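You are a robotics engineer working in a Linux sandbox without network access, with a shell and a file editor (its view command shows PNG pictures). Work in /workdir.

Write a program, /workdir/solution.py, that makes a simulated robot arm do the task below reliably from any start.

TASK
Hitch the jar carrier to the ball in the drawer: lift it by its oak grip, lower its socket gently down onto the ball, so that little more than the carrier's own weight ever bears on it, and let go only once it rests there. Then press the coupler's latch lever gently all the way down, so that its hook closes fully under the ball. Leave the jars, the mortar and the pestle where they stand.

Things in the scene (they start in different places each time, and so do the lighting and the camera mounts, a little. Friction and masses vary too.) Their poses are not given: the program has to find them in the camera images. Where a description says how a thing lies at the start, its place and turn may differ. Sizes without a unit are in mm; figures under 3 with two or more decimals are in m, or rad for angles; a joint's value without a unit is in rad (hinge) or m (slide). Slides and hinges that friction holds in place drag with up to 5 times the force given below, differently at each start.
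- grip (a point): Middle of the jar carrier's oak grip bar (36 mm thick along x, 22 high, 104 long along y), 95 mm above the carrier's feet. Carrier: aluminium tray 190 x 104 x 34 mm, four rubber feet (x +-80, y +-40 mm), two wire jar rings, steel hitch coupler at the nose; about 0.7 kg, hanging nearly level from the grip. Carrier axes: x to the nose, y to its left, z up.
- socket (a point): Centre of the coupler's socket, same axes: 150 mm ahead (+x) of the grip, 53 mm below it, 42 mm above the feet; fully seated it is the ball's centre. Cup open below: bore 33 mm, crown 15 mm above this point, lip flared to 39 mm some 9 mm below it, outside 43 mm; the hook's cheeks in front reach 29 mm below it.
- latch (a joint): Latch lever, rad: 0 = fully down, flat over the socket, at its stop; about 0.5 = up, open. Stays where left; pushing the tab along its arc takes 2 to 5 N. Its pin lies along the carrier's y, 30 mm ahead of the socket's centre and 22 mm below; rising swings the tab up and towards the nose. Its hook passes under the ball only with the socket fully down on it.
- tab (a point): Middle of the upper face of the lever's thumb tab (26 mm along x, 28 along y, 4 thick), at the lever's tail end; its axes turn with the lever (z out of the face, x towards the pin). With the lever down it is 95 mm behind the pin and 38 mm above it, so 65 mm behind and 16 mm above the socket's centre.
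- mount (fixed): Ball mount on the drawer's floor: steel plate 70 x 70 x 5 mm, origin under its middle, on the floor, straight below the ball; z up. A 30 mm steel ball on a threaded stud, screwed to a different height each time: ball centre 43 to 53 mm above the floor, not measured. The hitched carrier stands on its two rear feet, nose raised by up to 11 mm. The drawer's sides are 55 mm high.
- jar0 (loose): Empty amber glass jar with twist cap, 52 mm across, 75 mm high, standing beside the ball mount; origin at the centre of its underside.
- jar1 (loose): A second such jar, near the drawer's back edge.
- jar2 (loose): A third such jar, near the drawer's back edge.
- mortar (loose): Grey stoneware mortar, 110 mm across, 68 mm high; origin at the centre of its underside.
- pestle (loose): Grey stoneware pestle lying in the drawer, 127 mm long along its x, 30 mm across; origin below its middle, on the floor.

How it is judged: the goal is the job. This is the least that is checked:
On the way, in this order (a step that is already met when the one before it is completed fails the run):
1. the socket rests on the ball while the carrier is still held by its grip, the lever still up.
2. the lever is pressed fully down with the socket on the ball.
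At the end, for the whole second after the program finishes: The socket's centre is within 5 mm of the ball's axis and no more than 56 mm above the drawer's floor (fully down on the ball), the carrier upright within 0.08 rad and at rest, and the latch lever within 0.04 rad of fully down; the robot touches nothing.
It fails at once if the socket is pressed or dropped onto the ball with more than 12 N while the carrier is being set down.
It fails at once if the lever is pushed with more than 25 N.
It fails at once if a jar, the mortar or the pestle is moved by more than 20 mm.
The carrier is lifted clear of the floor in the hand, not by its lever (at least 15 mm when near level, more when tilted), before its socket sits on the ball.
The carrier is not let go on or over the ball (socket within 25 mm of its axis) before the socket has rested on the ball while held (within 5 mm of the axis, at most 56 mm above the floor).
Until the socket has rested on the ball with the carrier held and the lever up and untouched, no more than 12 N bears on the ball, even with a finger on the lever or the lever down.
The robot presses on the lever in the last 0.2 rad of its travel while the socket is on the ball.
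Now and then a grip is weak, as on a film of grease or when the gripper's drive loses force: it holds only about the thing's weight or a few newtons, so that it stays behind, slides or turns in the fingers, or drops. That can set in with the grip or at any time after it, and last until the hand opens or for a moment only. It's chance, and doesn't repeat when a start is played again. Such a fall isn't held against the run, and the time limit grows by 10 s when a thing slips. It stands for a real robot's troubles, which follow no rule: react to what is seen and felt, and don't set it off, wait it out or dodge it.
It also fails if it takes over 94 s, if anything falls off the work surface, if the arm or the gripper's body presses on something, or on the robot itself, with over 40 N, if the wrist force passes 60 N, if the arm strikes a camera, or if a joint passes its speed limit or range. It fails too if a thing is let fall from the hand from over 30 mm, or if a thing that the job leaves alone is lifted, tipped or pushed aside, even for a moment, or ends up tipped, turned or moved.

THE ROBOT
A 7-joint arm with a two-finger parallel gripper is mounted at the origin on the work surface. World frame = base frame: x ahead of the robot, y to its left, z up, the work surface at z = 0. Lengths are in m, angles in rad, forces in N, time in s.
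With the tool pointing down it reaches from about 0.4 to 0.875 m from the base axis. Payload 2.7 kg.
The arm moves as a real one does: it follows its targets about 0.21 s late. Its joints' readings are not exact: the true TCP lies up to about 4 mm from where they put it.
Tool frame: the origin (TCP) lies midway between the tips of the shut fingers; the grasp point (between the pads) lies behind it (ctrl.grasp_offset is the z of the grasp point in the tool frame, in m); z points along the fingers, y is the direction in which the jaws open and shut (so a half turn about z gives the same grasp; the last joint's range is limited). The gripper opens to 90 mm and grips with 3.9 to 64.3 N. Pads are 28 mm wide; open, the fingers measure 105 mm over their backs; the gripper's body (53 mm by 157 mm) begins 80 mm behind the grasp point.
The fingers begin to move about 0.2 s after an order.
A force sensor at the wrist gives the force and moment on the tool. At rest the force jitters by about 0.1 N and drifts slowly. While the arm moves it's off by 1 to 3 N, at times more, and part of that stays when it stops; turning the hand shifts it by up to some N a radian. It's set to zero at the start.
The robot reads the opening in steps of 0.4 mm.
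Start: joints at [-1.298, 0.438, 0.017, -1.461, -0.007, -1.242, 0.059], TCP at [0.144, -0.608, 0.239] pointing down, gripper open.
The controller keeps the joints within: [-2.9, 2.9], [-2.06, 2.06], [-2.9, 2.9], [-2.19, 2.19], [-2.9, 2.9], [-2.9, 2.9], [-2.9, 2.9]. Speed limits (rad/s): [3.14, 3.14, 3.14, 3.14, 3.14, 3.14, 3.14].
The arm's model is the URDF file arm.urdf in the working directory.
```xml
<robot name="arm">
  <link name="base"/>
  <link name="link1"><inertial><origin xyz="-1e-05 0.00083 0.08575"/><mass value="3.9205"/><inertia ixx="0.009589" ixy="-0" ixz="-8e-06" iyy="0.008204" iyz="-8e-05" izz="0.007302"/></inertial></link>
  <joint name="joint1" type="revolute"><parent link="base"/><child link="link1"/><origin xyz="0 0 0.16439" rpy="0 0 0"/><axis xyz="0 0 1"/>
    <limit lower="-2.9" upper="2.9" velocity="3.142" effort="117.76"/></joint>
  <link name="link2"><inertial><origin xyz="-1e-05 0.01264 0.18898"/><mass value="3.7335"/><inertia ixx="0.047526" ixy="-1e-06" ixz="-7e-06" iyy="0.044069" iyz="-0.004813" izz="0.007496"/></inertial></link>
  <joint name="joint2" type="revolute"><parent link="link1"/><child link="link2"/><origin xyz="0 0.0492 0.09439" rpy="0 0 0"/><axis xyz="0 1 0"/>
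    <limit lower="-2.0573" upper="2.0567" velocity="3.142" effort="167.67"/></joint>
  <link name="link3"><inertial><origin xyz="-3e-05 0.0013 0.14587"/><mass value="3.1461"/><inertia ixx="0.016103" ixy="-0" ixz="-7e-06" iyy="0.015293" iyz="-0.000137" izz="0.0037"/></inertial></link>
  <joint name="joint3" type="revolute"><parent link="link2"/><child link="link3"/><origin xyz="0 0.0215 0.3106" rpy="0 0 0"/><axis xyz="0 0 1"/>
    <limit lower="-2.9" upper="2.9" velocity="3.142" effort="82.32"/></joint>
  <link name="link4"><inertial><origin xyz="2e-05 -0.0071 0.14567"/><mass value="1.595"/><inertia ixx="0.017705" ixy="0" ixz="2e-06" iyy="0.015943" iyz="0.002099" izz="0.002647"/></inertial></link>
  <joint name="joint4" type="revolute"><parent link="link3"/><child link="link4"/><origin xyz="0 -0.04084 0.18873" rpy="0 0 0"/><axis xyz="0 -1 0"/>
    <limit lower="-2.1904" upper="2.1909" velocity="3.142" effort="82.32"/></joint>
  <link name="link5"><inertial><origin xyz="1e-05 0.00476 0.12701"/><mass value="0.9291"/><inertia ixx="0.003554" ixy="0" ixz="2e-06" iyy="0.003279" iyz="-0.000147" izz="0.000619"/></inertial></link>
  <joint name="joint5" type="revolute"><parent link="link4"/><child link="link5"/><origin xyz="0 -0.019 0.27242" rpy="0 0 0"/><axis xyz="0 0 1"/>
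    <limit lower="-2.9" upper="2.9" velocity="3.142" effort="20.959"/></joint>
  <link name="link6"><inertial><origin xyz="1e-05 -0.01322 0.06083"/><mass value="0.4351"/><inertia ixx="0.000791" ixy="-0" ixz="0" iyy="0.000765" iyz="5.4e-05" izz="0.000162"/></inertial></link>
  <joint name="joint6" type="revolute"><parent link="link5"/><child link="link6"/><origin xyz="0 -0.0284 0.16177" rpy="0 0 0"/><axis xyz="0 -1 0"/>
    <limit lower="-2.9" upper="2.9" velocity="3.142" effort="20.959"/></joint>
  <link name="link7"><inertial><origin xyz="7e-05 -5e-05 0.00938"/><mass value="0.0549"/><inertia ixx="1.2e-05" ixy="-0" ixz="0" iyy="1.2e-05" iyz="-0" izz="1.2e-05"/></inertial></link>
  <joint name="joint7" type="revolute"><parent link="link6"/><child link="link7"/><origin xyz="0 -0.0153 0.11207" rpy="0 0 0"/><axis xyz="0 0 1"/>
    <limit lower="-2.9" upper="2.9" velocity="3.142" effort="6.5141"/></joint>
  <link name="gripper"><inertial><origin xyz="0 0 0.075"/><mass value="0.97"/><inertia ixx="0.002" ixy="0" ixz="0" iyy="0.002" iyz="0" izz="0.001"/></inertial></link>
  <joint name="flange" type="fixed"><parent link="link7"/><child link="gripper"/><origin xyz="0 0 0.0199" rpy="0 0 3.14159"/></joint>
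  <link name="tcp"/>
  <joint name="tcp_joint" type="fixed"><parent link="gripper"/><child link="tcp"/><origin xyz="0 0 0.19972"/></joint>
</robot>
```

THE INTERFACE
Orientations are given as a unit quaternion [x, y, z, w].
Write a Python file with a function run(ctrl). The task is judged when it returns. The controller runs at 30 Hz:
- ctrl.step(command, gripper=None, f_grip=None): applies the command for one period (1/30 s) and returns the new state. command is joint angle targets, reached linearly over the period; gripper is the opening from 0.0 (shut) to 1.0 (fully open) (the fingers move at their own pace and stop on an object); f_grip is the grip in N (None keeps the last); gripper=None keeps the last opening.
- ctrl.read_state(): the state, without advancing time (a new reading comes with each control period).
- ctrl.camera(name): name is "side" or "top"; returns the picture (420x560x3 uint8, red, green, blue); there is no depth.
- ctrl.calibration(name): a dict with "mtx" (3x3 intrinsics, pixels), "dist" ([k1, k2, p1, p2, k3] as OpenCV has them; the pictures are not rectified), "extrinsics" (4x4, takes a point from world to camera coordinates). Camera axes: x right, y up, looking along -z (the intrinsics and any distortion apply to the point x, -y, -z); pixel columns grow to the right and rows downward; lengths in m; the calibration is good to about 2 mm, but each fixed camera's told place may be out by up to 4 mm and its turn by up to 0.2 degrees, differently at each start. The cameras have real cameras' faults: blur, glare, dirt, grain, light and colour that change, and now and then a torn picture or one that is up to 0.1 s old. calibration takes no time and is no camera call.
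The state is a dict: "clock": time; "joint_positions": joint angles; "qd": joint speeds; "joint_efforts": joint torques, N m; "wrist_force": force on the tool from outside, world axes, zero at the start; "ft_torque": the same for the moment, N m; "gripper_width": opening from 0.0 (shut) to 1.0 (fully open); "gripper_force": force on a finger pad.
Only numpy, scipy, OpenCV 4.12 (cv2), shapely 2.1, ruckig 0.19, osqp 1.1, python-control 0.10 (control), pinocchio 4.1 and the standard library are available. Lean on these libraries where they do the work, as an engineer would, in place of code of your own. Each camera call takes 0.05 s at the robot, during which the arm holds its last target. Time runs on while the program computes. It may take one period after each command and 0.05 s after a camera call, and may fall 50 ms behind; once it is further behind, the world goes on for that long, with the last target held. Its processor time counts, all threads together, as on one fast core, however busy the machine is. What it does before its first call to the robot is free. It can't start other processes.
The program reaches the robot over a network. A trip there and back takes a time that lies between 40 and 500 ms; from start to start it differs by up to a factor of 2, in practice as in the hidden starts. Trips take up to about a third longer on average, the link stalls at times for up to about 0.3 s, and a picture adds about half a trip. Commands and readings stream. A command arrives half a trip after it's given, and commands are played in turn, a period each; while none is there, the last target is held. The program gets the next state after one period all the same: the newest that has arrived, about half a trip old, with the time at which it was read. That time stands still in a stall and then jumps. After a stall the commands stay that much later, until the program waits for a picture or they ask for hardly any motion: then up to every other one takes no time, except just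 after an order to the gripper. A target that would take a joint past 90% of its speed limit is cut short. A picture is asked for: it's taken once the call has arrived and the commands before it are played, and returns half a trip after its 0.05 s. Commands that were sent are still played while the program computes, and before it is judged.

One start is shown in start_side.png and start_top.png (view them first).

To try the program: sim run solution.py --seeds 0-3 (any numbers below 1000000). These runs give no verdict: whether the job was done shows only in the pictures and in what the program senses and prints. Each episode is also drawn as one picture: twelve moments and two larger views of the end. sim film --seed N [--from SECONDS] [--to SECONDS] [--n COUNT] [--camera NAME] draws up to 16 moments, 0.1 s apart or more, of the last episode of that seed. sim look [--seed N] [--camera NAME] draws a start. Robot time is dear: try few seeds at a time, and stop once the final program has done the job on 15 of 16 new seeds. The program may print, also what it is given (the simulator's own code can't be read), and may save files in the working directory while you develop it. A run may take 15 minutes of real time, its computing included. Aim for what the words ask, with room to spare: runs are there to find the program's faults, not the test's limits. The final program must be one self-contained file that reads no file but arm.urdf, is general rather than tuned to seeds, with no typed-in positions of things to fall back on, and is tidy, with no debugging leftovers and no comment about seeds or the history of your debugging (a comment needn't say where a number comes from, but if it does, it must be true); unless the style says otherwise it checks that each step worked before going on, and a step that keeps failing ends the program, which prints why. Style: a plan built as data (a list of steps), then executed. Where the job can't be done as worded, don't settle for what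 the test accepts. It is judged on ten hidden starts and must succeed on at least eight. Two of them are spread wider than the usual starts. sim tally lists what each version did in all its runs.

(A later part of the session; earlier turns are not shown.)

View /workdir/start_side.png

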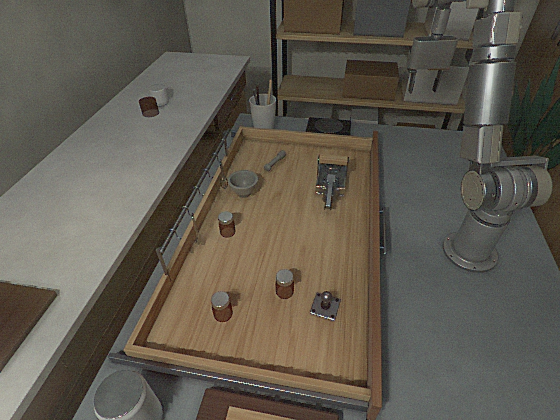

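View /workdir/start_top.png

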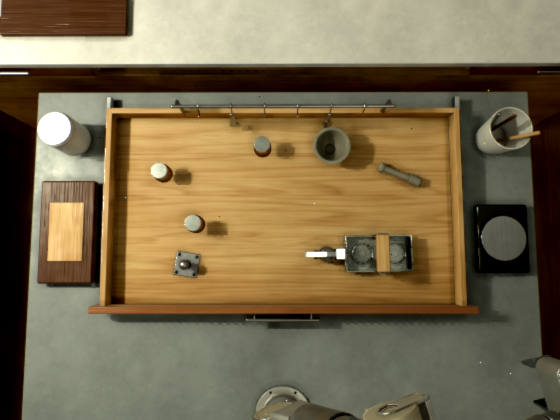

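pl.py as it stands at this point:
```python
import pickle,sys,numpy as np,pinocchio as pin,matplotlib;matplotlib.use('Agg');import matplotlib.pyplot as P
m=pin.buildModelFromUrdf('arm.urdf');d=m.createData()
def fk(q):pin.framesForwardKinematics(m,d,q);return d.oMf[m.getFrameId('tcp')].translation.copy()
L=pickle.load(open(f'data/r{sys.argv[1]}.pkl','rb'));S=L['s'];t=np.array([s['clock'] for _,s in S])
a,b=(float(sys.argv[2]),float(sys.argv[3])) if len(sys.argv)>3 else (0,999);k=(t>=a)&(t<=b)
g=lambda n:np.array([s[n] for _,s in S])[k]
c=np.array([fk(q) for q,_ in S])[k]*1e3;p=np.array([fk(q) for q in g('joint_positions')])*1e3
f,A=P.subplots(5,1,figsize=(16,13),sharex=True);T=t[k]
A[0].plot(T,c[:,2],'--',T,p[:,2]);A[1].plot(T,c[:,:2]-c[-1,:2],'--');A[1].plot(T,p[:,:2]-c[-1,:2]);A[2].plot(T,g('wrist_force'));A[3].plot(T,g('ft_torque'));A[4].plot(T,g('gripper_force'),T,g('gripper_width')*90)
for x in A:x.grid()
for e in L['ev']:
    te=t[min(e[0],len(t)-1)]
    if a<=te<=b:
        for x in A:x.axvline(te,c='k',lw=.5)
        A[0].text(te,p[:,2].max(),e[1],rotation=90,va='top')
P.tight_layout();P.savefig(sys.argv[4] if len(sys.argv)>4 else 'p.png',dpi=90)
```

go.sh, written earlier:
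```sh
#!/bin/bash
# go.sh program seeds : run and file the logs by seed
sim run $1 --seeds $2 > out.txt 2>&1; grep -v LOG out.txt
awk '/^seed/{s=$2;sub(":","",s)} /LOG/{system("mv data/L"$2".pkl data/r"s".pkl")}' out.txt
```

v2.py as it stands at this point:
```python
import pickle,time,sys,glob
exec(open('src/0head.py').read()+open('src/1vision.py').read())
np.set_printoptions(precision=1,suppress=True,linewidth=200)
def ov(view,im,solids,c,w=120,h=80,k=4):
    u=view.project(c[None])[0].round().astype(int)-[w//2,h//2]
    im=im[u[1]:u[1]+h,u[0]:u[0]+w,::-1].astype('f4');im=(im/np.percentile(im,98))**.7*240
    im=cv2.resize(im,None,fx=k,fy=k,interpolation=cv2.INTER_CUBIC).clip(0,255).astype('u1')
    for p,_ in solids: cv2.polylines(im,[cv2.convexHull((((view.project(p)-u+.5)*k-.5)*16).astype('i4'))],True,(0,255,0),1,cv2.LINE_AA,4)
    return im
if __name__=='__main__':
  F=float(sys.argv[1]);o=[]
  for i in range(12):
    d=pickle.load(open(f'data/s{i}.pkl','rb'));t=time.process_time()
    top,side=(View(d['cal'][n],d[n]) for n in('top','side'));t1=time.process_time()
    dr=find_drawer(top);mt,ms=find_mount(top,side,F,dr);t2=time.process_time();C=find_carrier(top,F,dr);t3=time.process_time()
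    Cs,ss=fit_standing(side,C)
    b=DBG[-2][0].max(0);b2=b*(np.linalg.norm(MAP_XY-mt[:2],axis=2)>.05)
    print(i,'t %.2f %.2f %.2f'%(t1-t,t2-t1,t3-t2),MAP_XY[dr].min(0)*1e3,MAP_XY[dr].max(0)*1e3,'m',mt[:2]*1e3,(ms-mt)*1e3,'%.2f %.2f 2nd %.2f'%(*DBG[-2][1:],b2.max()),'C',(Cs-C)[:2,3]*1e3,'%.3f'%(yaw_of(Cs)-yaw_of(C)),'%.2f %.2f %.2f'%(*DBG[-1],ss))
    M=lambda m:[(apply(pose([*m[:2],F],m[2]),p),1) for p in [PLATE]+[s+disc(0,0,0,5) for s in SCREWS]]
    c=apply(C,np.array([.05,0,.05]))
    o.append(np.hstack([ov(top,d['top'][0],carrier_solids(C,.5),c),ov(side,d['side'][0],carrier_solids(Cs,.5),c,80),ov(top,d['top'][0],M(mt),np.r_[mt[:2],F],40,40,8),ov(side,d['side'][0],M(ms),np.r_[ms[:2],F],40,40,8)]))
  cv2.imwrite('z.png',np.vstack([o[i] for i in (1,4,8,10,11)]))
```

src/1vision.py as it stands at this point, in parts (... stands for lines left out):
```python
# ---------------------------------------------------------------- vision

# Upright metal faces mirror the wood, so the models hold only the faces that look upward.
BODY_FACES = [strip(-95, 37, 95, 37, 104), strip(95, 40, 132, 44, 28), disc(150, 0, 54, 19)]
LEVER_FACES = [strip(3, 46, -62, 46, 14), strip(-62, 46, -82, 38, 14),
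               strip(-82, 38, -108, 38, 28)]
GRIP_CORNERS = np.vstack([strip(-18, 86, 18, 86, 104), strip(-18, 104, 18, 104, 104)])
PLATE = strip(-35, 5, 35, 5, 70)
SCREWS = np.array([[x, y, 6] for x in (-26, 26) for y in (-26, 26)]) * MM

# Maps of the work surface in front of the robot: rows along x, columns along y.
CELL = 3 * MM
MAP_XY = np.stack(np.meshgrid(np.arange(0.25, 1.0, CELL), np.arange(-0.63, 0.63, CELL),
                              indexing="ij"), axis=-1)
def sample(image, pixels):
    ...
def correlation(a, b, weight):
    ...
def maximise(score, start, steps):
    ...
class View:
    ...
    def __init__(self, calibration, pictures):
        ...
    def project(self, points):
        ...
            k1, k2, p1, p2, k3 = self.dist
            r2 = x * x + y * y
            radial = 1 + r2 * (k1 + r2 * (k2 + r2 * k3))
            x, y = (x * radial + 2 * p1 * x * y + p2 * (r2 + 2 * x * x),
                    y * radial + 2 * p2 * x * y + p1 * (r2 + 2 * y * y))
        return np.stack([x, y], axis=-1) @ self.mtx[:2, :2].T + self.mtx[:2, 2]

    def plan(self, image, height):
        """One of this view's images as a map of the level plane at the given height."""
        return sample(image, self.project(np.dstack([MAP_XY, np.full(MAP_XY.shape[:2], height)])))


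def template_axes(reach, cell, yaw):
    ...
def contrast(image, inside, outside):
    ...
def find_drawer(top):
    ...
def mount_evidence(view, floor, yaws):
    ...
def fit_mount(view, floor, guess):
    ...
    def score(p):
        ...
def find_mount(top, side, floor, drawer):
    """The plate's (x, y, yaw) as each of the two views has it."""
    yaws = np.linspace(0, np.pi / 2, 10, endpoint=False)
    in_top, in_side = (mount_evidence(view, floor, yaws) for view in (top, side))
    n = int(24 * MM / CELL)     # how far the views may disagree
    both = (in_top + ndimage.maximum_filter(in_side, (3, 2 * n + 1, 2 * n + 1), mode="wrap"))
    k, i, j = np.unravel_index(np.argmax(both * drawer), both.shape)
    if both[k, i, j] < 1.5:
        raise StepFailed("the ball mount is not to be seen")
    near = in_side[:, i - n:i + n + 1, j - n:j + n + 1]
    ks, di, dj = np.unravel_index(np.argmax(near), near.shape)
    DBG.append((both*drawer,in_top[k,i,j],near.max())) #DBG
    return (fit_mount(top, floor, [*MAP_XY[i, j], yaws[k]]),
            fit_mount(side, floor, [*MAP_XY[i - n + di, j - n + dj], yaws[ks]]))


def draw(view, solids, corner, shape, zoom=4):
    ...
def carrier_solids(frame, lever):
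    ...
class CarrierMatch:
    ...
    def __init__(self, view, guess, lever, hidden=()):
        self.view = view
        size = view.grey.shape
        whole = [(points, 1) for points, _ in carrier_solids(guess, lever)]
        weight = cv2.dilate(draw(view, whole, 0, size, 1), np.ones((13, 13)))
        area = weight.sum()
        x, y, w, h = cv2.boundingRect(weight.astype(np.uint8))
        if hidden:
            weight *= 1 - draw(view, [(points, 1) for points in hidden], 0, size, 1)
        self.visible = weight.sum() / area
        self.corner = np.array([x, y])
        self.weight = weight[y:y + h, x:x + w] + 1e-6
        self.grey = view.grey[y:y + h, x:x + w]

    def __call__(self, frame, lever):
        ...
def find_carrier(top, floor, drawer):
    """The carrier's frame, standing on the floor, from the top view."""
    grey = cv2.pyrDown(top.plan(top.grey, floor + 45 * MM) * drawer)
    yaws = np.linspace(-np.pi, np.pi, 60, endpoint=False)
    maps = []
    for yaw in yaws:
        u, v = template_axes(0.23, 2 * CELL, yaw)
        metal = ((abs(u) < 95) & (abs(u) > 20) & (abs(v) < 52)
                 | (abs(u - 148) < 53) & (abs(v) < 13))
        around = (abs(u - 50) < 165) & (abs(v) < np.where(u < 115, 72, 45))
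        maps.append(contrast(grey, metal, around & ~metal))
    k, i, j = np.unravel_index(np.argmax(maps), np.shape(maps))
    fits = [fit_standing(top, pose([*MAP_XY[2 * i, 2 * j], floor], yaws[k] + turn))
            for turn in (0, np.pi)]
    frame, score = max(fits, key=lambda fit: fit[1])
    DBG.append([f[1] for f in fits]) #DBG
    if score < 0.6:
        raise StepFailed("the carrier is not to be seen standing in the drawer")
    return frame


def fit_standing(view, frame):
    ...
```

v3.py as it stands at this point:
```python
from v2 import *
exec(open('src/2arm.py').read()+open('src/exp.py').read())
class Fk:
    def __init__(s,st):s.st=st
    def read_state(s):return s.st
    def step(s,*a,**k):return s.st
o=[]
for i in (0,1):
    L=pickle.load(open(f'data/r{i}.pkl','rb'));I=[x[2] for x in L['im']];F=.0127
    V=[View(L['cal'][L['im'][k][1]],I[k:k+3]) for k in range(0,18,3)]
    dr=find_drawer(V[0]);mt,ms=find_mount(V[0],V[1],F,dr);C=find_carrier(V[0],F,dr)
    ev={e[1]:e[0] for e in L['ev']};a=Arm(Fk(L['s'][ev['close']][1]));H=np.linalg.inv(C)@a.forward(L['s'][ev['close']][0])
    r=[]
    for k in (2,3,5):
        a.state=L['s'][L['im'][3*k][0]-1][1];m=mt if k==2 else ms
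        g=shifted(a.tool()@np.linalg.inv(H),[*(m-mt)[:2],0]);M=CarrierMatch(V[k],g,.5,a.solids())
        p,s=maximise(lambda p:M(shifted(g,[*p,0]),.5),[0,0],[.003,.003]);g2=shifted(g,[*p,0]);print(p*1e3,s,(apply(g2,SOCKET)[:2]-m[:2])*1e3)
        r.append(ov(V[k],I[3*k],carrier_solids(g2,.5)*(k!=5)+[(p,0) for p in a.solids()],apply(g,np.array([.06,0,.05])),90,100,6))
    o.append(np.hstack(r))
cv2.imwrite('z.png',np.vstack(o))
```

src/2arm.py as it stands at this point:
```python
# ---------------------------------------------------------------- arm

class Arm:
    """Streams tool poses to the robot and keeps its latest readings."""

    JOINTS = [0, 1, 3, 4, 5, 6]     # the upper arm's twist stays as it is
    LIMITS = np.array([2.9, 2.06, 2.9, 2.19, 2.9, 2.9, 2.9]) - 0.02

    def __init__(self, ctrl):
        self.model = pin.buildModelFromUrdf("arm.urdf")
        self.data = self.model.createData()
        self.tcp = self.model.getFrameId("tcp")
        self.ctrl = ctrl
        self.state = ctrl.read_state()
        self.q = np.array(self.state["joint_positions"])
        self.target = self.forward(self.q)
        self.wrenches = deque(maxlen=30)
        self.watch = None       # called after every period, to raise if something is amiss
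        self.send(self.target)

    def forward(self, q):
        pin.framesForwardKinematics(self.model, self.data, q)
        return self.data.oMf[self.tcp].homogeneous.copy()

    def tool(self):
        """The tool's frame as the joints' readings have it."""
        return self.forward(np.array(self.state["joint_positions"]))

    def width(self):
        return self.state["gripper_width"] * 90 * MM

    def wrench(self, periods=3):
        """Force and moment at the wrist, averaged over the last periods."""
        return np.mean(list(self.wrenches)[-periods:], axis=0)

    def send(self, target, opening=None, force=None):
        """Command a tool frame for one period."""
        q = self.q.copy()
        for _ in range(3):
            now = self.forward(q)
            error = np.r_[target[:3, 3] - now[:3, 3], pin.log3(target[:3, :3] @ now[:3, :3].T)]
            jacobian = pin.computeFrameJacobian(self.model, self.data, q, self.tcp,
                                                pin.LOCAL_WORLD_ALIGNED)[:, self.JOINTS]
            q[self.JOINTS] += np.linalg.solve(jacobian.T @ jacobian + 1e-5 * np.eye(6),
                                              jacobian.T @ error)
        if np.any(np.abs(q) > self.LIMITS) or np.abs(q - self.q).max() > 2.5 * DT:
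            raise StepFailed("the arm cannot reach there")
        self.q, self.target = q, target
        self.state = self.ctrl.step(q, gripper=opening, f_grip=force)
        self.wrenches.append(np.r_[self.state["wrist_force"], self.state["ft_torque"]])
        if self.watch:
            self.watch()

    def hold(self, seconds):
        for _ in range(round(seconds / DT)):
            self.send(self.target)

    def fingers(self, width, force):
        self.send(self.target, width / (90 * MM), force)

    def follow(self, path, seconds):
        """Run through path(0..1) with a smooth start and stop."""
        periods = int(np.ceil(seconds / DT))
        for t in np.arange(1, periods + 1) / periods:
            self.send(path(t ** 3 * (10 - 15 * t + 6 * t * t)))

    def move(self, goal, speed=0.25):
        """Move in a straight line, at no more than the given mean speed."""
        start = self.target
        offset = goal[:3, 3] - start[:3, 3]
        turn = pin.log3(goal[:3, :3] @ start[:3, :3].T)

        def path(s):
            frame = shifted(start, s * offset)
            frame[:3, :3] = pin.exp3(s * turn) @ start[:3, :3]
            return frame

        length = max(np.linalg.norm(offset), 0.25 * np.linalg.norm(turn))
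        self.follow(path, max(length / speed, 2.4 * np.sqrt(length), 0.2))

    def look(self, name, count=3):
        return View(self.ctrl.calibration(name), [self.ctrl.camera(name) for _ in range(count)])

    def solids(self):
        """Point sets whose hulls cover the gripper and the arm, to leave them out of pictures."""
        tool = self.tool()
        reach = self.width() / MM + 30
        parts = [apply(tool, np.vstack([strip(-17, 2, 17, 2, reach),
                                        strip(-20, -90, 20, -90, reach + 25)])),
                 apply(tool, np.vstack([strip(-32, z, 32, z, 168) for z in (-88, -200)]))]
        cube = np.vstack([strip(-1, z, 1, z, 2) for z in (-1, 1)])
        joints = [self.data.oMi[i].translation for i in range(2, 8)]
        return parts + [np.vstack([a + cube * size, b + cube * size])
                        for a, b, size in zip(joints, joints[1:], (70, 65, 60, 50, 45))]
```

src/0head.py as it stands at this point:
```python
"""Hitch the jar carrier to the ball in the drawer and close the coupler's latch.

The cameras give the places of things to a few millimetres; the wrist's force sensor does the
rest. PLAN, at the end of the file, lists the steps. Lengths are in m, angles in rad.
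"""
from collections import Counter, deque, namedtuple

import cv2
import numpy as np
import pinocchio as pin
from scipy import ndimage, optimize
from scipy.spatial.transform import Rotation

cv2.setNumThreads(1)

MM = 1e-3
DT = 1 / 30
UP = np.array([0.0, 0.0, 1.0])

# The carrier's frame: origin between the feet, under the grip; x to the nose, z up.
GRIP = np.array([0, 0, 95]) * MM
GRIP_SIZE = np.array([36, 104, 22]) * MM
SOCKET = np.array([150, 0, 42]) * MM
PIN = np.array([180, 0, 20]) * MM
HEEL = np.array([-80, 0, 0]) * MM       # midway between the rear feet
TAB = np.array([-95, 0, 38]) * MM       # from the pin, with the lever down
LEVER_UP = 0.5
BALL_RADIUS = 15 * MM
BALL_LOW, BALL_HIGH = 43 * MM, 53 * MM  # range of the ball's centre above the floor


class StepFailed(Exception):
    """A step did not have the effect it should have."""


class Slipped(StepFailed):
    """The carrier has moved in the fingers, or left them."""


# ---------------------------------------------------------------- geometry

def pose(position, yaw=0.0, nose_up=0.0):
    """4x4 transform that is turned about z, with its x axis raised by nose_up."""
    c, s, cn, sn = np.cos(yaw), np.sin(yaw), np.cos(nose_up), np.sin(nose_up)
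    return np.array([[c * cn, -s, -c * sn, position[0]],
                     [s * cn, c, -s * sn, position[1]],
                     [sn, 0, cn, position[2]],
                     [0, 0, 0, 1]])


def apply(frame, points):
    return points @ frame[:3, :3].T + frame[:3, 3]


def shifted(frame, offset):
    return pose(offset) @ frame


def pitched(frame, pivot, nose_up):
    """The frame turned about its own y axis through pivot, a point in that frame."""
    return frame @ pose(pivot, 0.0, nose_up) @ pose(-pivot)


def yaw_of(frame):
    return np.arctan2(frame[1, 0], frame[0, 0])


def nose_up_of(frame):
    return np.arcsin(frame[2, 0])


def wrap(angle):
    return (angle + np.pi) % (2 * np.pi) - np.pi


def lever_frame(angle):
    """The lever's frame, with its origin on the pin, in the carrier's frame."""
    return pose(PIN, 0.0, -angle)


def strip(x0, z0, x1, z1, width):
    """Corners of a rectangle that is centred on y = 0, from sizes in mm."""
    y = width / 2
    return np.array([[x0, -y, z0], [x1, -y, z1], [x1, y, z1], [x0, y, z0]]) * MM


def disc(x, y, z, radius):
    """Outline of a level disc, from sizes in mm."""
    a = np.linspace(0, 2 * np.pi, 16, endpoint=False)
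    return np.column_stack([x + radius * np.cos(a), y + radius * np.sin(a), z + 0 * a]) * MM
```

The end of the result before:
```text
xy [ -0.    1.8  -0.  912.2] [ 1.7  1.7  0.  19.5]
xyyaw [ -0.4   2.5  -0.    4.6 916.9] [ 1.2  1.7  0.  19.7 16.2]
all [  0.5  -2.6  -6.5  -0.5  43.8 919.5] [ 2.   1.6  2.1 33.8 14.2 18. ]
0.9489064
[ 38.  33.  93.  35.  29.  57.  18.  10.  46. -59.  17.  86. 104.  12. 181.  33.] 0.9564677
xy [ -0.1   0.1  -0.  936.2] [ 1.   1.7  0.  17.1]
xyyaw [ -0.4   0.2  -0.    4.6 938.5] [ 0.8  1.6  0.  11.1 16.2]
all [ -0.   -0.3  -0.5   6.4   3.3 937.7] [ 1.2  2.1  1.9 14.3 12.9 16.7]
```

```bash
cd /workdir; python - <<'E'
s=open('src/1vision.py').read()
a=s.index('BODY_FACES =');b=s.index('GRIP_CORNERS =')
s=s[:a]+'''BODY_FACES = [np.vstack([strip(-95, 38, 95, 38, 104), strip(-93, 33, 93, 33, 100)]),   # tray
              strip(95, 35, 132, 35, 29),                                              # tongue
              disc(150, 0, 57, 18),                                                    # socket
              strip(170, 33, 181, 33, 20)]                                             # cheeks
BODY_FACES += [np.vstack([strip(-12, z, 12, z, 2) for z in (38, 104)]) + [0, y * MM, 0]
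               for y in (-53, 53)]                                                     # posts
LEVER_FACES = [strip(10, 46, -59, 46, 17), strip(-59, 46, -82, 38, 17),
               strip(-82, 38, -108, 38, 28)]
'''+s[b:]
s=s.replace('''    def plan(self, image''','''    def shift(self, offset):
        """Correct the calibration of a view that sees everything displaced by offset."""
        self.extrinsics = self.extrinsics @ pose(offset)
        return self

    def plan(self, image''')
s=s.replace("        area = weight.sum()\n","").replace("        self.visible = weight.sum() / area\n","")
a=s.index('    fits = [fit_standing(top')
s=s[:a]+'''    fits = [fit_carrier([top], pose([*MAP_XY[2 * i, 2 * j], floor], yaws[k] + turn), "x y yaw")
            for turn in (0, np.pi)]
    best = max(fits, key=lambda fit: fit.match)
    if best.match < 0.7:
        raise StepFailed("the carrier is not to be seen standing in the drawer")
    return best.frame


Fit = namedtuple("Fit", "frame lever match")


def fit_carrier(views, frame, free, lever=LEVER_UP, hidden=(), pivot=GRIP):
    """Refine the named ones of x, y, roll, pitch, yaw (about the pivot) and the lever's angle."""
    names = ["x", "y", "roll", "pitch", "yaw", "lever"]
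    chosen = [names.index(name) for name in free.split()]
    steps = np.array([2 * MM, 2 * MM, 0.02, 0.02, 0.015, 0.05])[chosen]

    def varied(values):
        p = np.zeros(6)
        p[chosen] = values
        turn = pose(pivot)
        turn[:3, :3] = pin.exp3(p[2:5])
        return shifted(frame @ turn @ pose(-pivot), [p[0], p[1], 0]), lever + p[5]

    for scale in (4, -1):
        matches = [CarrierMatch(view, frame, lever, hidden) for view in views]
        best, score = maximise(lambda p: np.mean([match(*varied(p)) for match in matches]),
                               np.zeros(len(chosen)), scale * steps)
        frame, lever = varied(best)
    return Fit(frame, lever, score)


def find_obstacles(top, side, floor, drawer, carrier, ball):
    """Map of the distance to the nearest jar, mortar, pestle or side of the drawer."""
    known = [(points, 1) for points, _ in carrier_solids(carrier, LEVER_UP)]
    known.append((np.vstack([disc(0, 0, 5, 48), disc(0, 0, 60, 15)]) + [*ball, floor], 1))
    unknown = top.grey * (1 - cv2.dilate(draw(top, known, 0, top.grey.shape, 1), np.ones((5, 5))))
    taken = ~drawer
    for height in floor + np.array([20, 50, 75]) * MM:
        in_both = top.plan(unknown, height) * cv2.dilate(side.plan(side.grey, height), None)
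        taken |= ndimage.binary_opening(in_both > 0.25, np.ones((4, 4)))
    return ndimage.distance_transform_edt(~taken).astype(np.float32) * CELL

DBG=[] #DBG

'''
s=s.replace("    DBG.append((both*drawer,in_top[k,i,j],near.max())) #DBG\n","")
open('src/1vision.py','w').write(s)
s=open('src/2arm.py').read()
a=s.index('    def solids(self)')
s=s[:a]+'''    def hand_solids(self):
        """Point sets whose hulls cover the fingers and the gripper's body."""
        reach = self.width() / MM + 30
        fingers = np.vstack([strip(-23, 4, 23, 4, reach), strip(-30, -90, 30, -90, reach + 25)])
        body = np.vstack([strip(-35, z, 35, z, 170) for z in (-88, -200)])
        return [apply(self.tool(), part) for part in (fingers, body)]


'''
a=s.index('    def move(self');b=s.index('    def look(')
s=s[:a]+'''    def move(self, goal, speed=0.35):
        """Move to a tool frame, curving around the base, at no more than the given mean speed."""
        start = self.target
        ends = np.array([[np.hypot(x, y), np.arctan2(y, x), z]
                         for x, y, z in (start[:3, 3], goal[:3, 3])])
        turn = pin.log3(goal[:3, :3] @ start[:3, :3].T)

        def path(s):
            radius, bearing, z = ends[0] + s * (ends[1] - ends[0])
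            frame = pose([radius * np.cos(bearing), radius * np.sin(bearing), z])
            frame[:3, :3] = pin.exp3(s * turn) @ start[:3, :3]
            return frame

        length = max(np.linalg.norm((goal - start)[:3, 3]), 0.4 * np.linalg.norm(turn))
        self.follow(path, max(length / speed, 2.4 * np.sqrt(length), 0.2))

'''+s[b:]
s=s.replace('''    def send(self''','''    def moment_about(self, point, wrench):
        """The moment of a wrench read at the flange, taken about another point."""
        flange = apply(self.target, np.array([0, 0, -self.TOOL_LENGTH]))
        return wrench[3:] + np.cross(flange - point, wrench[:3])

    def settle(self):
        """Wait until the arm has caught up with its commands; the wrench it then feels."""
        self.hold(0.5)
        for _ in range(30):
            if np.abs(self.state["qd"]).max() < 0.015 and \\
                    np.abs(self.state["joint_positions"] - self.q).max() < 0.006:
                break
            self.hold(DT)
        self.hold(0.2)
        return self.wrench(6)

    def send(self''').replace("- 0.02\n","- 0.02\n    TOOL_LENGTH = 0.19972           # flange to fingertips\n")
open('src/2arm.py','w').write(s)
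s=open('src/0head.py').read().replace("from scipy.spatial.transform import Rotation\n","");open('src/0head.py','w').write(s)
E
cat > src/3job.py <<'E'
# ---------------------------------------------------------------- route

# Heights of the carrier's feet above the floor on the way.
CARRY_LOW, OVER_BALL, OVER_JARS = 35 * MM, 78 * MM, 105 * MM

FOOTPRINT = np.array([[x, y] for x in np.linspace(-95, 95, 9) for y in np.linspace(-53, 53, 5)]
                     + [[x, y] for x in np.linspace(115, 205, 5) for y in (-18, 18)]) * MM


def footprints(places):
    """Points that cover the carrier in plan, for an array of (x, y, yaw)."""
    c, s = np.cos(places[..., 2:]), np.sin(places[..., 2:])
    u, v = FOOTPRINT.T
    return np.stack([places[..., :1] + c * u - s * v, places[..., 1:2] + s * u + c * v], axis=-1)


def clearance(room, places):
    cells = (footprints(places) - MAP_XY[0, 0]) / CELL
    return sample(room, cells[..., ::-1]).min(axis=-1)


def out_of_reach(places):
    radius = np.hypot(places[..., 0], places[..., 1])
    return np.maximum(0.42 - radius, 0) + np.maximum(radius - 0.82, 0)


def choose_berth(room, ball, facing):
    """(x, y, yaw) of the hitched carrier: with room around it, heading as near facing as may be."""
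    turns = np.linspace(-1.2, 1.2, 49)
    yaws = facing + turns
    places = np.column_stack([ball[0] - SOCKET[0] * np.cos(yaws),
                              ball[1] - SOCKET[0] * np.sin(yaws), yaws])
    free = clearance(room, places)
    best = np.argmax(np.minimum(free, 40 * MM) - 30 * MM * abs(turns) - out_of_reach(places))
    if free[best] < 6 * MM:
        raise StepFailed("there is no room for the carrier at the ball")
    return places[best]


def choose_route(room, ball, start, berth):
    """Rows of (x, y, yaw, height): low and around things where there is room, else above them."""
    start = np.array([start[0], start[1], berth[2] + wrap(start[2] - berth[2])])
    s = np.linspace(0, 1, 41)[:, None]
    rng = np.random.default_rng(0)
    bends = rng.normal(size=(2, 500, 1, 3)) * [0.2, 0.2, 0.5] * np.linspace(0, 1, 500)[:, None, None]
    routes = start + s * (berth - start) + 3 * s * (1 - s) * ((1 - s) * bends[0] + s * bends[1])
    free = clearance(room, routes)
    length = np.linalg.norm(np.diff(routes, axis=1) * [1, 1, 0.2], axis=2).sum(axis=1)
    crowding = np.maximum(1 - free / (45 * MM), 0) ** 2
    best = np.argmin(length + 3 * crowding.mean(axis=1) + 20 * out_of_reach(routes).max(axis=1))
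    to_ball = np.linalg.norm(footprints(routes[best]) - ball, axis=2).min(axis=1)
    height = np.select([free[best] < 15 * MM, to_ball < 45 * MM], [OVER_JARS, OVER_BALL], CARRY_LOW)
    height = ndimage.gaussian_filter1d(ndimage.maximum_filter1d(height, 13), 2.5, mode="nearest")
    return np.column_stack([routes[best], height])


# ---------------------------------------------------------------- the job

GRIP_FORCE = 30.0
TOOL_DOWN = np.array([[0, -1, 0, 0], [-1, 0, 0, 0], [0, 0, -1, 0], [0, 0, 0, 1.0]])


def dead_band(value, band):
    size = np.linalg.norm(value)
    return value * max(size - band, 0) / max(size, 1e-9)


class Job:
    """The steps of the plan, and what they learn about the scene.

    Places are kept as the top camera sees them; adding self.bias gives where the arm must go.
    """

    def __init__(self, ctrl):
        self.arm = Arm(ctrl)
        self.home = self.arm.target
        self.grasp = pose(GRIP + UP * (ctrl.grasp_offset - 2 * MM)) @ TOOL_DOWN
        self.bias = np.zeros(3)
        self.side_offset = np.zeros(3)
        self.lever = LEVER_UP
        self.views = self.drawer = self.floor = self.ball = self.room = None
        self.carrier = self.route = self.unloaded = self.weight = None
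        self.progress = 0.0

    def hand_for(self, carrier):
        """The tool frame that holds the carrier at the given frame."""
        return shifted(carrier, self.bias) @ self.grasp

    def carrier_for(self, tool):
        return shifted(tool @ np.linalg.inv(self.grasp), -self.bias)

    def side_view(self, count=3):
        return self.arm.look("side", count).shift(self.side_offset)

    def report(self, text):
        print(f"{self.arm.state['clock']:5.1f} s  {text}")

    # ---- finding things

    def survey(self):
        """Find the carrier, and the floor's height roughly, from the parallax of the mount."""
        top, side = self.views = self.arm.look("top"), self.arm.look("side")
        self.drawer = find_drawer(top)
        guess = 10 * MM
        plates = [p[:2] for p in find_mount(top, side, guess, self.drawer)]
        eyes = [np.linalg.inv(view.extrinsics)[:3, 3] for view in self.views]
        slopes = [(eye[:2] - plate) / (eye[2] - guess) for eye, plate in zip(eyes, plates)]
        closing = slopes[1] - slopes[0]
        self.floor = max(guess + (plates[0] - plates[1]) @ closing / (closing @ closing), 0.0)
        self.carrier = find_carrier(top, self.floor, self.drawer)

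    def feel_floor(self):
        """Touch the top of the grip, which gives the floor's height as the arm reads it."""
        arm = self.arm
        top_of_grip = GRIP + UP * GRIP_SIZE[2] / 2
        touch = self.carrier @ pose(top_of_grip) @ TOOL_DOWN
        arm.fingers(0, GRIP_FORCE)
        arm.move(shifted(touch, UP * 70 * MM))
        arm.move(shifted(touch, UP * 18 * MM))
        free = arm.settle()
        while arm.wrench(2)[2] - free[2] < 2.0:
            if arm.target[2, 3] < touch[2, 3] - 25 * MM:
                raise StepFailed("the grip is not where it was seen")
            arm.send(shifted(arm.target, -UP * 6 * MM * DT))
        EV('floor %.1f'%(self.floor*1e3)); f0=self.floor #DBG
        self.floor = arm.tool()[2, 3] - top_of_grip[2]
        print('floor %.1f %.1f'%(f0*1e3,self.floor*1e3)) #DBG
        arm.move(shifted(arm.target, UP * 15 * MM))
        arm.fingers(75 * MM, GRIP_FORCE)

    def map_drawer(self):
        """With the floor's height known, place the ball, the carrier and what is in the way."""
        top, side = self.views
        in_top, in_side = find_mount(top, side, self.floor, self.drawer)
        self.ball = in_top[:2]
        self.side_offset = np.r_[(in_side - in_top)[:2], 0]
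        self.carrier = find_carrier(top, self.floor, self.drawer)
        self.room = find_obstacles(top, side.shift(self.side_offset), self.floor, self.drawer,
                                   self.carrier, self.ball)

    def find_again(self):
        """Find the carrier where it has come down, which may be with its nose on the ball."""
        self.arm.settle()
        top, side = self.arm.look("top"), self.side_view()
        fit = fit_carrier([top, side], find_carrier(top, self.floor, self.drawer),
                          "x y pitch yaw lever", pivot=HEEL)
        if np.linalg.norm(footprints(self.place(fit.frame)) - self.ball, axis=1).min() > 50 * MM:
            level = pose([*fit.frame[:2, 3], self.floor], yaw_of(fit.frame))
            fit = fit_carrier([top, side], level, "x y yaw lever")
        self.lever = fit.lever
        self.carrier = fit_carrier([top], fit.frame, "x y yaw", fit.lever).frame
        print('again',(apply(self.carrier,SOCKET)-[*self.ball,self.floor])*1e3,nose_up_of(self.carrier),fit[1:]) #DBG

    @staticmethod
    def place(frame):
        return np.array([frame[0, 3], frame[1, 3], yaw_of(frame)])

    # ---- carrying

    def take_grip(self):
        """Shut the fingers softly, giving way until they are centred on the grip, then squeeze."""
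        arm = self.arm
        hand = self.hand_for(self.carrier)
        arm.fingers(75 * MM, GRIP_FORCE)
        if np.linalg.norm((hand - arm.target)[:2, 3]) > 20 * MM:
            arm.move(shifted(hand, UP * 90 * MM))
        self.await_width(lambda width: width > 68 * MM, "the fingers do not open")
        arm.move(hand, 0.08)
        self.unloaded = arm.settle()
        arm.fingers(0, 4.0)
        across = hand[:3, 1]
        for _ in range(round(3 / DT)):
            if arm.width() < GRIP_SIZE[0] + 2 * MM:
                break
            push = dead_band((arm.wrench() - self.unloaded)[:3] @ across, 1.0)
            arm.send(shifted(arm.target, across * np.clip(1.5 * push, -5, 5) * MM * DT))
        arm.fingers(0, GRIP_FORCE)
        arm.hold(0.4)
        if abs(arm.width() - GRIP_SIZE[0]) > 3 * MM:
            raise StepFailed(f"the fingers shut to {arm.width() / MM:.0f} mm, not on the grip")
        fit = fit_carrier([self.side_view()], self.carrier, "x y yaw", self.lever,
                          arm.hand_solids())
        self.correct_bias(fit)
        self.carrier = self.carrier_for(arm.target)

    def await_width(self, reached, complaint):
        for _ in range(round(3 / DT)):
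            if reached(self.arm.width()):
                return
            self.arm.hold(DT)
        raise StepFailed(complaint)

    def correct_bias(self, fit):
        """Make the arm's idea of where the held socket is agree with where it is seen."""
        if fit.match < 0.6:
            raise StepFailed("the carrier is not to be seen in the hand")
        error = apply(self.carrier_for(self.arm.tool()), SOCKET) - apply(fit.frame, SOCKET)
        print('bias err',(error*1e3).round(1),'%.2f'%fit.match) #DBG
        self.bias[:2] += error[:2]

    def watch_width(self):
        if abs(self.arm.width() - GRIP_SIZE[0]) > 3 * MM:
            raise Slipped("the grip has left the pads")

    def watch_weight(self):
        self.watch_width()
        if self.unloaded[2] - self.arm.wrench(5)[2] < 0.35 * self.weight:
            raise Slipped("the hand no longer bears the carrier's weight")

    def lift(self):
        arm = self.arm
        side_eye = np.linalg.inv(self.views[1].extrinsics)[:2, 3]
        facing = np.pi / 2 * np.sign(side_eye[1] - self.ball[1])
        berth = choose_berth(self.room, self.ball, facing)
        self.route = choose_route(self.room, self.ball, self.place(self.carrier), berth)
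        self.progress = 0.0
        arm.watch = self.watch_width
        arm.move(self.on_route(0), 0.06)
        self.weight = self.unloaded[2] - arm.settle()[2]
        print('weight %.1f'%self.weight,'berth',berth.round(2),'clear',clearance(self.room,self.route[:,:3]).min()) #DBG
        if self.weight < 4.0:
            raise Slipped("the carrier has stayed behind")

    def on_route(self, progress):
        x, y, yaw, height = (np.interp(progress, np.linspace(0, 1, len(self.route)), column)
                             for column in self.route.T)
        return self.hand_for(pose([x, y, self.floor + height], yaw))

    def travel(self, goal):
        """Go along the route, forward or back, to the given share of it."""
        start = self.progress

        def path(s):
            self.progress = start + s * (goal - start)
            return self.on_route(self.progress)

        steps = np.linalg.norm(np.diff(self.route, axis=0) * [1, 1, 0.2, 1], axis=1)
        self.arm.follow(path, 1.0 + abs(goal - start) * steps.sum() / 0.18)

    def carry(self):
        self.arm.watch = self.watch_weight
        self.travel(1.0)
        self.arm.settle()

    def aim(self):
        """See that the carrier hangs as it was taken, and bring its socket over the ball."""
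        arm = self.arm
        view, held, hand = self.side_view(), self.carrier_for(arm.tool()), arm.hand_solids()
        fit = fit_carrier([view], held, "x y yaw", self.lever, hand)
        tilted = fit_carrier([view], held, "x y roll pitch", self.lever, hand).frame
        stray = np.linalg.norm(apply(fit.frame, SOCKET) - apply(held, SOCKET))
        print('tilt',tilted[2,:2].round(3)) #DBG
        if stray > 7 * MM or np.arccos(tilted[2, 2]) > 0.08:
            print('stray',(apply(fit.frame, SOCKET) - apply(held, SOCKET))*1e3) #DBG
            raise Slipped("the carrier hangs askew")
        self.correct_bias(fit)
        arm.watch = self.watch_weight
        # A little ahead, to keep the hook off the ball; nose up, to keep the front feet clear.
        above = pose([*self.ball, self.floor + BALL_HIGH + 47 * MM], yaw_of(held), 0.012)
        arm.move(self.hand_for(above @ pose([1 * MM, 0, 0] - SOCKET)), 0.05)

    # ---- hitching

    def seat(self):
        """Lower until the ball, and then the rear feet, bear their shares of the weight.

        The socket gives way to sideways force, so that the ball's own slope centres it.
        """
        arm = self.arm
        arm.watch = self.watch_weight
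        free = arm.settle()
        arm.watch = self.watch_width
        share = 0.45 * self.weight
        calm = 0
        for _ in range(round(22 / DT)):
            carrier = arm.target @ np.linalg.inv(self.grasp)
            socket = apply(carrier, SOCKET)
            height = socket[2] - self.floor
            felt = arm.wrench() - free
            on_heel = arm.moment_about(socket, felt) @ carrier[:3, 1] / (SOCKET - HEEL)[0]
            on_ball, sideways = felt[2] - on_heel, np.linalg.norm(felt[:2])
            load = np.hypot(max(on_ball, 0), sideways)
            deep = height < BALL_HIGH + 3 * MM
            seated = deep and on_ball > 1.5 and sideways < 0.7 * on_ball
            DBG.append(dict(t=arm.state['clock'],h=height,ball=on_ball,heel=on_heel,side=sideways,nu=nose_up_of(carrier))) #DBG
            calm = calm + 1 if seated and on_heel > 1.5 else max(calm - 2, 0)
            if calm > 15:
                self.carrier = self.carrier_for(arm.tool())
                print('seated',((apply(self.carrier,SOCKET)-[*self.ball,self.floor])*1e3).round(1),'heel %.1f'%((apply(self.carrier,HEEL)[2]-self.floor)*1e3),'peak %.1f'%max(np.hypot(d['ball'],d['side']) for d in DBG)) #DBG
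                return
            if load < 1.3:
                sink = np.interp(height - BALL_HIGH, [10 * MM, 25 * MM], [3.5 * MM, 7 * MM])
            else:
                sink = 0.4 * MM * (share - load)
            heel_sink = 3.5 * MM if on_heel < 1.0 else 0.4 * MM * (share - on_heel)
            if not seated:
                heel_sink = sink if on_heel < 1.0 else min(sink, 0.4 * MM * (1.0 - on_heel))
            if nose_up_of(carrier) > 0.075:
                raise StepFailed("the rear feet do not reach the floor")
            slide = 0.8 * MM * dead_band(felt[:2], 0.6)
            carrier = pitched(carrier, SOCKET, (heel_sink - sink) * DT / (SOCKET - HEEL)[0])
            arm.send(shifted(carrier, np.r_[slide, -sink] * DT) @ self.grasp)
        raise StepFailed("the socket does not go down on the ball")

    def check_seated(self):
        """Before letting go, see that the socket is on the ball."""
        fit = fit_carrier([self.side_view()], self.carrier, "x y yaw", self.lever,
                          self.arm.hand_solids())
        print('seen seated',((apply(fit.frame, SOCKET)[:2] - self.ball)*1e3).round(1),fit.match) #DBG
        if np.linalg.norm(apply(fit.frame, SOCKET)[:2] - self.ball) > 9 * MM:
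            raise StepFailed("the socket is seen beside the ball")

    def let_go(self):
        self.arm.fingers(70 * MM, GRIP_FORCE)
        self.await_width(lambda width: width > 55 * MM, "the fingers do not open")
        self.arm.move(shifted(self.arm.target, UP * 60 * MM), 0.1)

    def on_tab(self, angle):
        """The tool frame with the shut fingertips on the tab of a lever at the given angle."""
        tab = apply(lever_frame(angle), TAB)
        return shifted(self.carrier, self.bias) @ pose(tab) @ TOOL_DOWN

    def press_lever(self):
        """Follow the tab's arc until, at its end, the force rises above the lever's drag."""
        arm = self.arm
        radius = np.linalg.norm(TAB)
        angle = self.lever + 0.14
        arm.fingers(0, GRIP_FORCE)
        arm.move(shifted(self.on_tab(angle), UP * 25 * MM))
        self.await_width(lambda width: width < 3 * MM, "the fingers do not shut")
        arm.move(self.on_tab(angle))
        free = arm.settle()
        drag = deque([0.0], maxlen=30)
        while angle > -0.12:
            force = np.linalg.norm((arm.wrench(2) - free)[:3])
            if angle > 0.06:
                drag.append(force)
            if force > 15.0 or (angle < 0.06 and force > np.median(drag) + 4.0):
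                break
            speed = np.interp(angle, [0.05, 0.2], [2.5 * MM, 12 * MM])
            angle -= min(speed, 2.5 * MM if force > 9.0 else speed) * DT / radius
            arm.send(self.on_tab(angle))
        arm.hold(0.2)
        short = arm.tool()[2, 3] - self.on_tab(0)[2, 3]
        print('press angle %.3f short %.1f drag %.1f force %.1f'%(angle,short*1e3,np.median(drag),np.linalg.norm((arm.wrench(2) - free)[:3]))) #DBG
        arm.move(shifted(arm.target, UP * 20 * MM), 0.04)
        arm.move(shifted(arm.target, UP * 90 * MM))
        if angle <= -0.12:
            raise StepFailed("the lever's stop was not felt")
        if short > 4 * MM:
            raise StepFailed(f"the lever sticks {short / MM:.0f} mm short of its stop")

    def check_latched(self):
        self.arm.hold(0.3)
        fit = fit_carrier([self.side_view()], self.carrier, "x y yaw lever", 0.1,
                          self.arm.hand_solids())
        print('seen latched',((apply(fit.frame, SOCKET)[:2] - self.ball)*1e3).round(1),fit[1:]) #DBG
        if np.linalg.norm(apply(fit.frame, SOCKET)[:2] - self.ball) > 10 * MM:
            raise StepFailed("the socket is seen beside the ball")
        if fit.lever > 0.2:
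            raise StepFailed("the lever is seen to be up")

    # ---- recovery

    def put_down(self):
        """If the carrier is still in the hand, stand it on the floor, away from the ball."""
        arm = self.arm
        arm.watch = self.watch_width
        try:
            arm.hold(DT)
            places = self.route[:, :3]
            shares = np.linspace(0, 1, len(places))
            off_mount = np.linalg.norm(footprints(places) - self.ball, axis=2).min(axis=1) > 40 * MM
            safe = off_mount & (clearance(self.room, places) > 20 * MM) & (shares <= self.progress)
            spot = shares[safe].max(initial=0.0)
            if self.progress - spot > shares[1]:
                arm.move(self.on_route(self.progress), 0.06)
                self.travel(spot)
            while self.unloaded[2] - arm.wrench()[2] > 1.5:
                height = self.carrier_for(arm.target)[2, 3] - self.floor
                if height < -3 * MM:
                    break
                speed = np.interp(height, [20 * MM, 40 * MM], [8 * MM, 50 * MM])
                arm.send(shifted(arm.target, -UP * speed * DT))
        except Slipped:
            self.report("the carrier is out of the hand")

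    def stand_back(self):
        clear = self.arm.target.copy()
        clear[2, 3] = max(clear[2, 3], self.home[2, 3] - 50 * MM)
        self.arm.move(clear)
        self.arm.move(self.home)


# A step that fails is followed by its remedy's steps, and the plan resumes at the named step.
Step = namedtuple("Step", "action remedy resume")
START_OVER = [Job.stand_back], Job.survey
TAKE_AGAIN = [Job.let_go, Job.stand_back, Job.find_again], Job.take_grip
PUT_DOWN_AND_TAKE_AGAIN = [Job.put_down] + TAKE_AGAIN[0], Job.take_grip

PLAN = [
    Step(Job.survey, [], Job.survey),
    Step(Job.feel_floor, *START_OVER),
    Step(Job.map_drawer, *START_OVER),
    Step(Job.take_grip, *TAKE_AGAIN),
    Step(Job.lift, *PUT_DOWN_AND_TAKE_AGAIN),
    Step(Job.carry, *PUT_DOWN_AND_TAKE_AGAIN),
    Step(Job.aim, *PUT_DOWN_AND_TAKE_AGAIN),
    Step(Job.seat, *PUT_DOWN_AND_TAKE_AGAIN),
    Step(Job.check_seated, *PUT_DOWN_AND_TAKE_AGAIN),
    Step(Job.let_go, [], Job.let_go),
    Step(Job.press_lever, [], Job.press_lever),
    Step(Job.check_latched, [], Job.press_lever),
]
TRIES = 3


def execute(plan, job):
    pending = deque(plan)
    failures = Counter()
    while pending:
        step = pending.popleft()
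        name = step.action.__name__.replace("_", " ")
        job.arm.watch = None
        EV(name) #DBG
        try:
            step.action(job)
        except StepFailed as failure:
            job.report(f"{name} failed: {failure}")
            failures[name] += 1
            if failures[name] >= TRIES:
                job.report(f"giving up: {name} has failed {TRIES} times")
                return
            if step.resume is None:
                pending.appendleft(step)
            else:
                resume = [s.action for s in plan].index(step.resume)
                pending = deque([Step(action, [], None) for action in step.remedy] + plan[resume:])
    job.report("the carrier is hitched and latched")


def run(ctrl):
    execute(PLAN, Job(ctrl))
E
cat > mk.sh <<'E'
cat src/[0-3]*.py src/log.py > dev.py; cat src/[0-3]*.py | grep -v '#DBG' > solution.py
E
sh mk.sh; ./go.sh dev.py 0-3; python pl.py 1 5 99
```

View /workdir/p.png

```text
seed 0: stopped at 94.01 s: out of time (94.01 s, 1.11 s of it while the program computed)
  peaks (forces smoothed over 0.04 s; joint_speed as a share of its limit): {'wrist_N': 13.8, 'joint_speed': 0.34}
  printed:
    floor 7.6 12.8
    bias err [ 1.9 -6.4 -0.3] 0.94
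    weight 8.3 berth [ 0.54 -0.    1.47] clear 0.03890625
    tilt [-0.036 -0.037]
    bias err [ 0.9  2.  -0. ] 0.89
     40.5 s  seat failed: the socket does not go down on the ball
    again [ -14.42089399 -101.05762706   42.44262637] 0.0019248020079673618 (np.float64(0.5520065456127834), np.float64(0.9496532678604126))
    bias err [0.5 0.6 0. ] 0.95
    weight 8.2 berth [ 0.54 -0.    1.47] clear 0.03890625
    tilt [-0.014 -0.025]
    bias err [-0.5 -0.8  0. ] 0.90
     87.8 s  seat failed: the socket does not go down on the ball
seed 1: ran (50.42 s, 0.92 s of it while the program computed)
  peaks (forces smoothed over 0.04 s; joint_speed as a share of its limit): {'wrist_N': 14.64, 'joint_speed': 0.36}
  printed:
    floor 19.1 12.5
    bias err [ 2.5 -8.9 -0.2] 0.97
    weight 7.6 berth [0.53 0.09 1.57] clear 0.07401628
    tilt [-0.011 -0.003]
    bias err [-0.4 -1.4 -0. ] 0.90
    seated [ 0.7  2.  45.7] heel 0.1 peak 9.3
    seen seated [-0.   1.9] 0.8093220591545105
    press angle -0.030 short -0.1 drag 7.2 force 13.7
    seen latched [-0.7 -0.5] (np.float64(-0.06614820802294669), np.float64(0.7963591814041138))
     48.2 s  the carrier is hitched and latched
seed 2: ran (93.07 s, 0.92 s of it while the program computed)
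  peaks (forces smoothed over 0.04 s; joint_speed as a share of its limit): {'wrist_N': 30.38, 'joint_speed': 0.32}
  printed:
    floor 4.3 12.9
    bias err [ 4.6 -5.2 -0.2] 0.92
    weight 7.2 berth [0.47 0.05 1.47] clear 0.037548438
    tilt [-0.035 -0.009]
    bias err [-0.8 -0.4 -0. ] 0.89
    seated [-1.   5.2 48.3] heel -1.2 peak 10.7
    seen seated [1.2 2.5] 0.7978097200393677
    press angle -0.030 short -0.2 drag 10.0 force 17.5
    seen latched [ 1.7 -0.4] (np.float64(0.2798954522428866), np.float64(0.7733845114707947))
     63.8 s  check latched failed: the lever is seen to be up
    press angle -0.015 short -0.1 drag 0.5 force 8.8
    seen latched [1.4 0.2] (np.float64(0.29120296520643224), np.float64(0.770103394985199))
     77.1 s  check latched failed: the lever is seen to be up
    press angle -0.015 short -0.2 drag 0.4 force 9.2
    seen latched [1.1 0.4] (np.float64(0.21994528272847352), np.float64(0.7707872986793518))
     90.6 s  check latched failed: the lever is seen to be up
     90.6 s  giving up: check latched has failed 3 times
seed 3: ran (48.56 s, 0.94 s of it while the program computed)
  peaks (forces smoothed over 0.04 s; joint_speed as a share of its limit): {'wrist_N': 12.67, 'joint_speed': 0.29}
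  printed:
    floor 7.2 13.2
    bias err [-0.2  1.3 -0. ] 0.92
    weight 7.3 berth [0.43 0.09 1.57] clear 0.02615625
    tilt [-0.004  0.02 ]
    bias err [0.5 1.1 0. ] 0.88
    seated [ 1.2  1.  42. ] heel -0.5 peak 10.3
    seen seated [0.4 2.3] 0.7711020112037659
    press angle -0.010 short 0.1 drag 4.2 force 11.2
    seen latched [-0.1 -1.1] (np.float64(-0.10556506693613762), np.float64(0.7570868134498596))
     46.5 s  the carrier is hitched and latched
seed 0 drawn, picture: /workdir/pics/film_18_0.png
seed 1 drawn, picture: /workdir/pics/film_18_1.png
seed 2 drawn, picture: /workdir/pics/film_18_2.png
seed 3 drawn, picture: /workdir/pics/film_18_3.png
4 run
```

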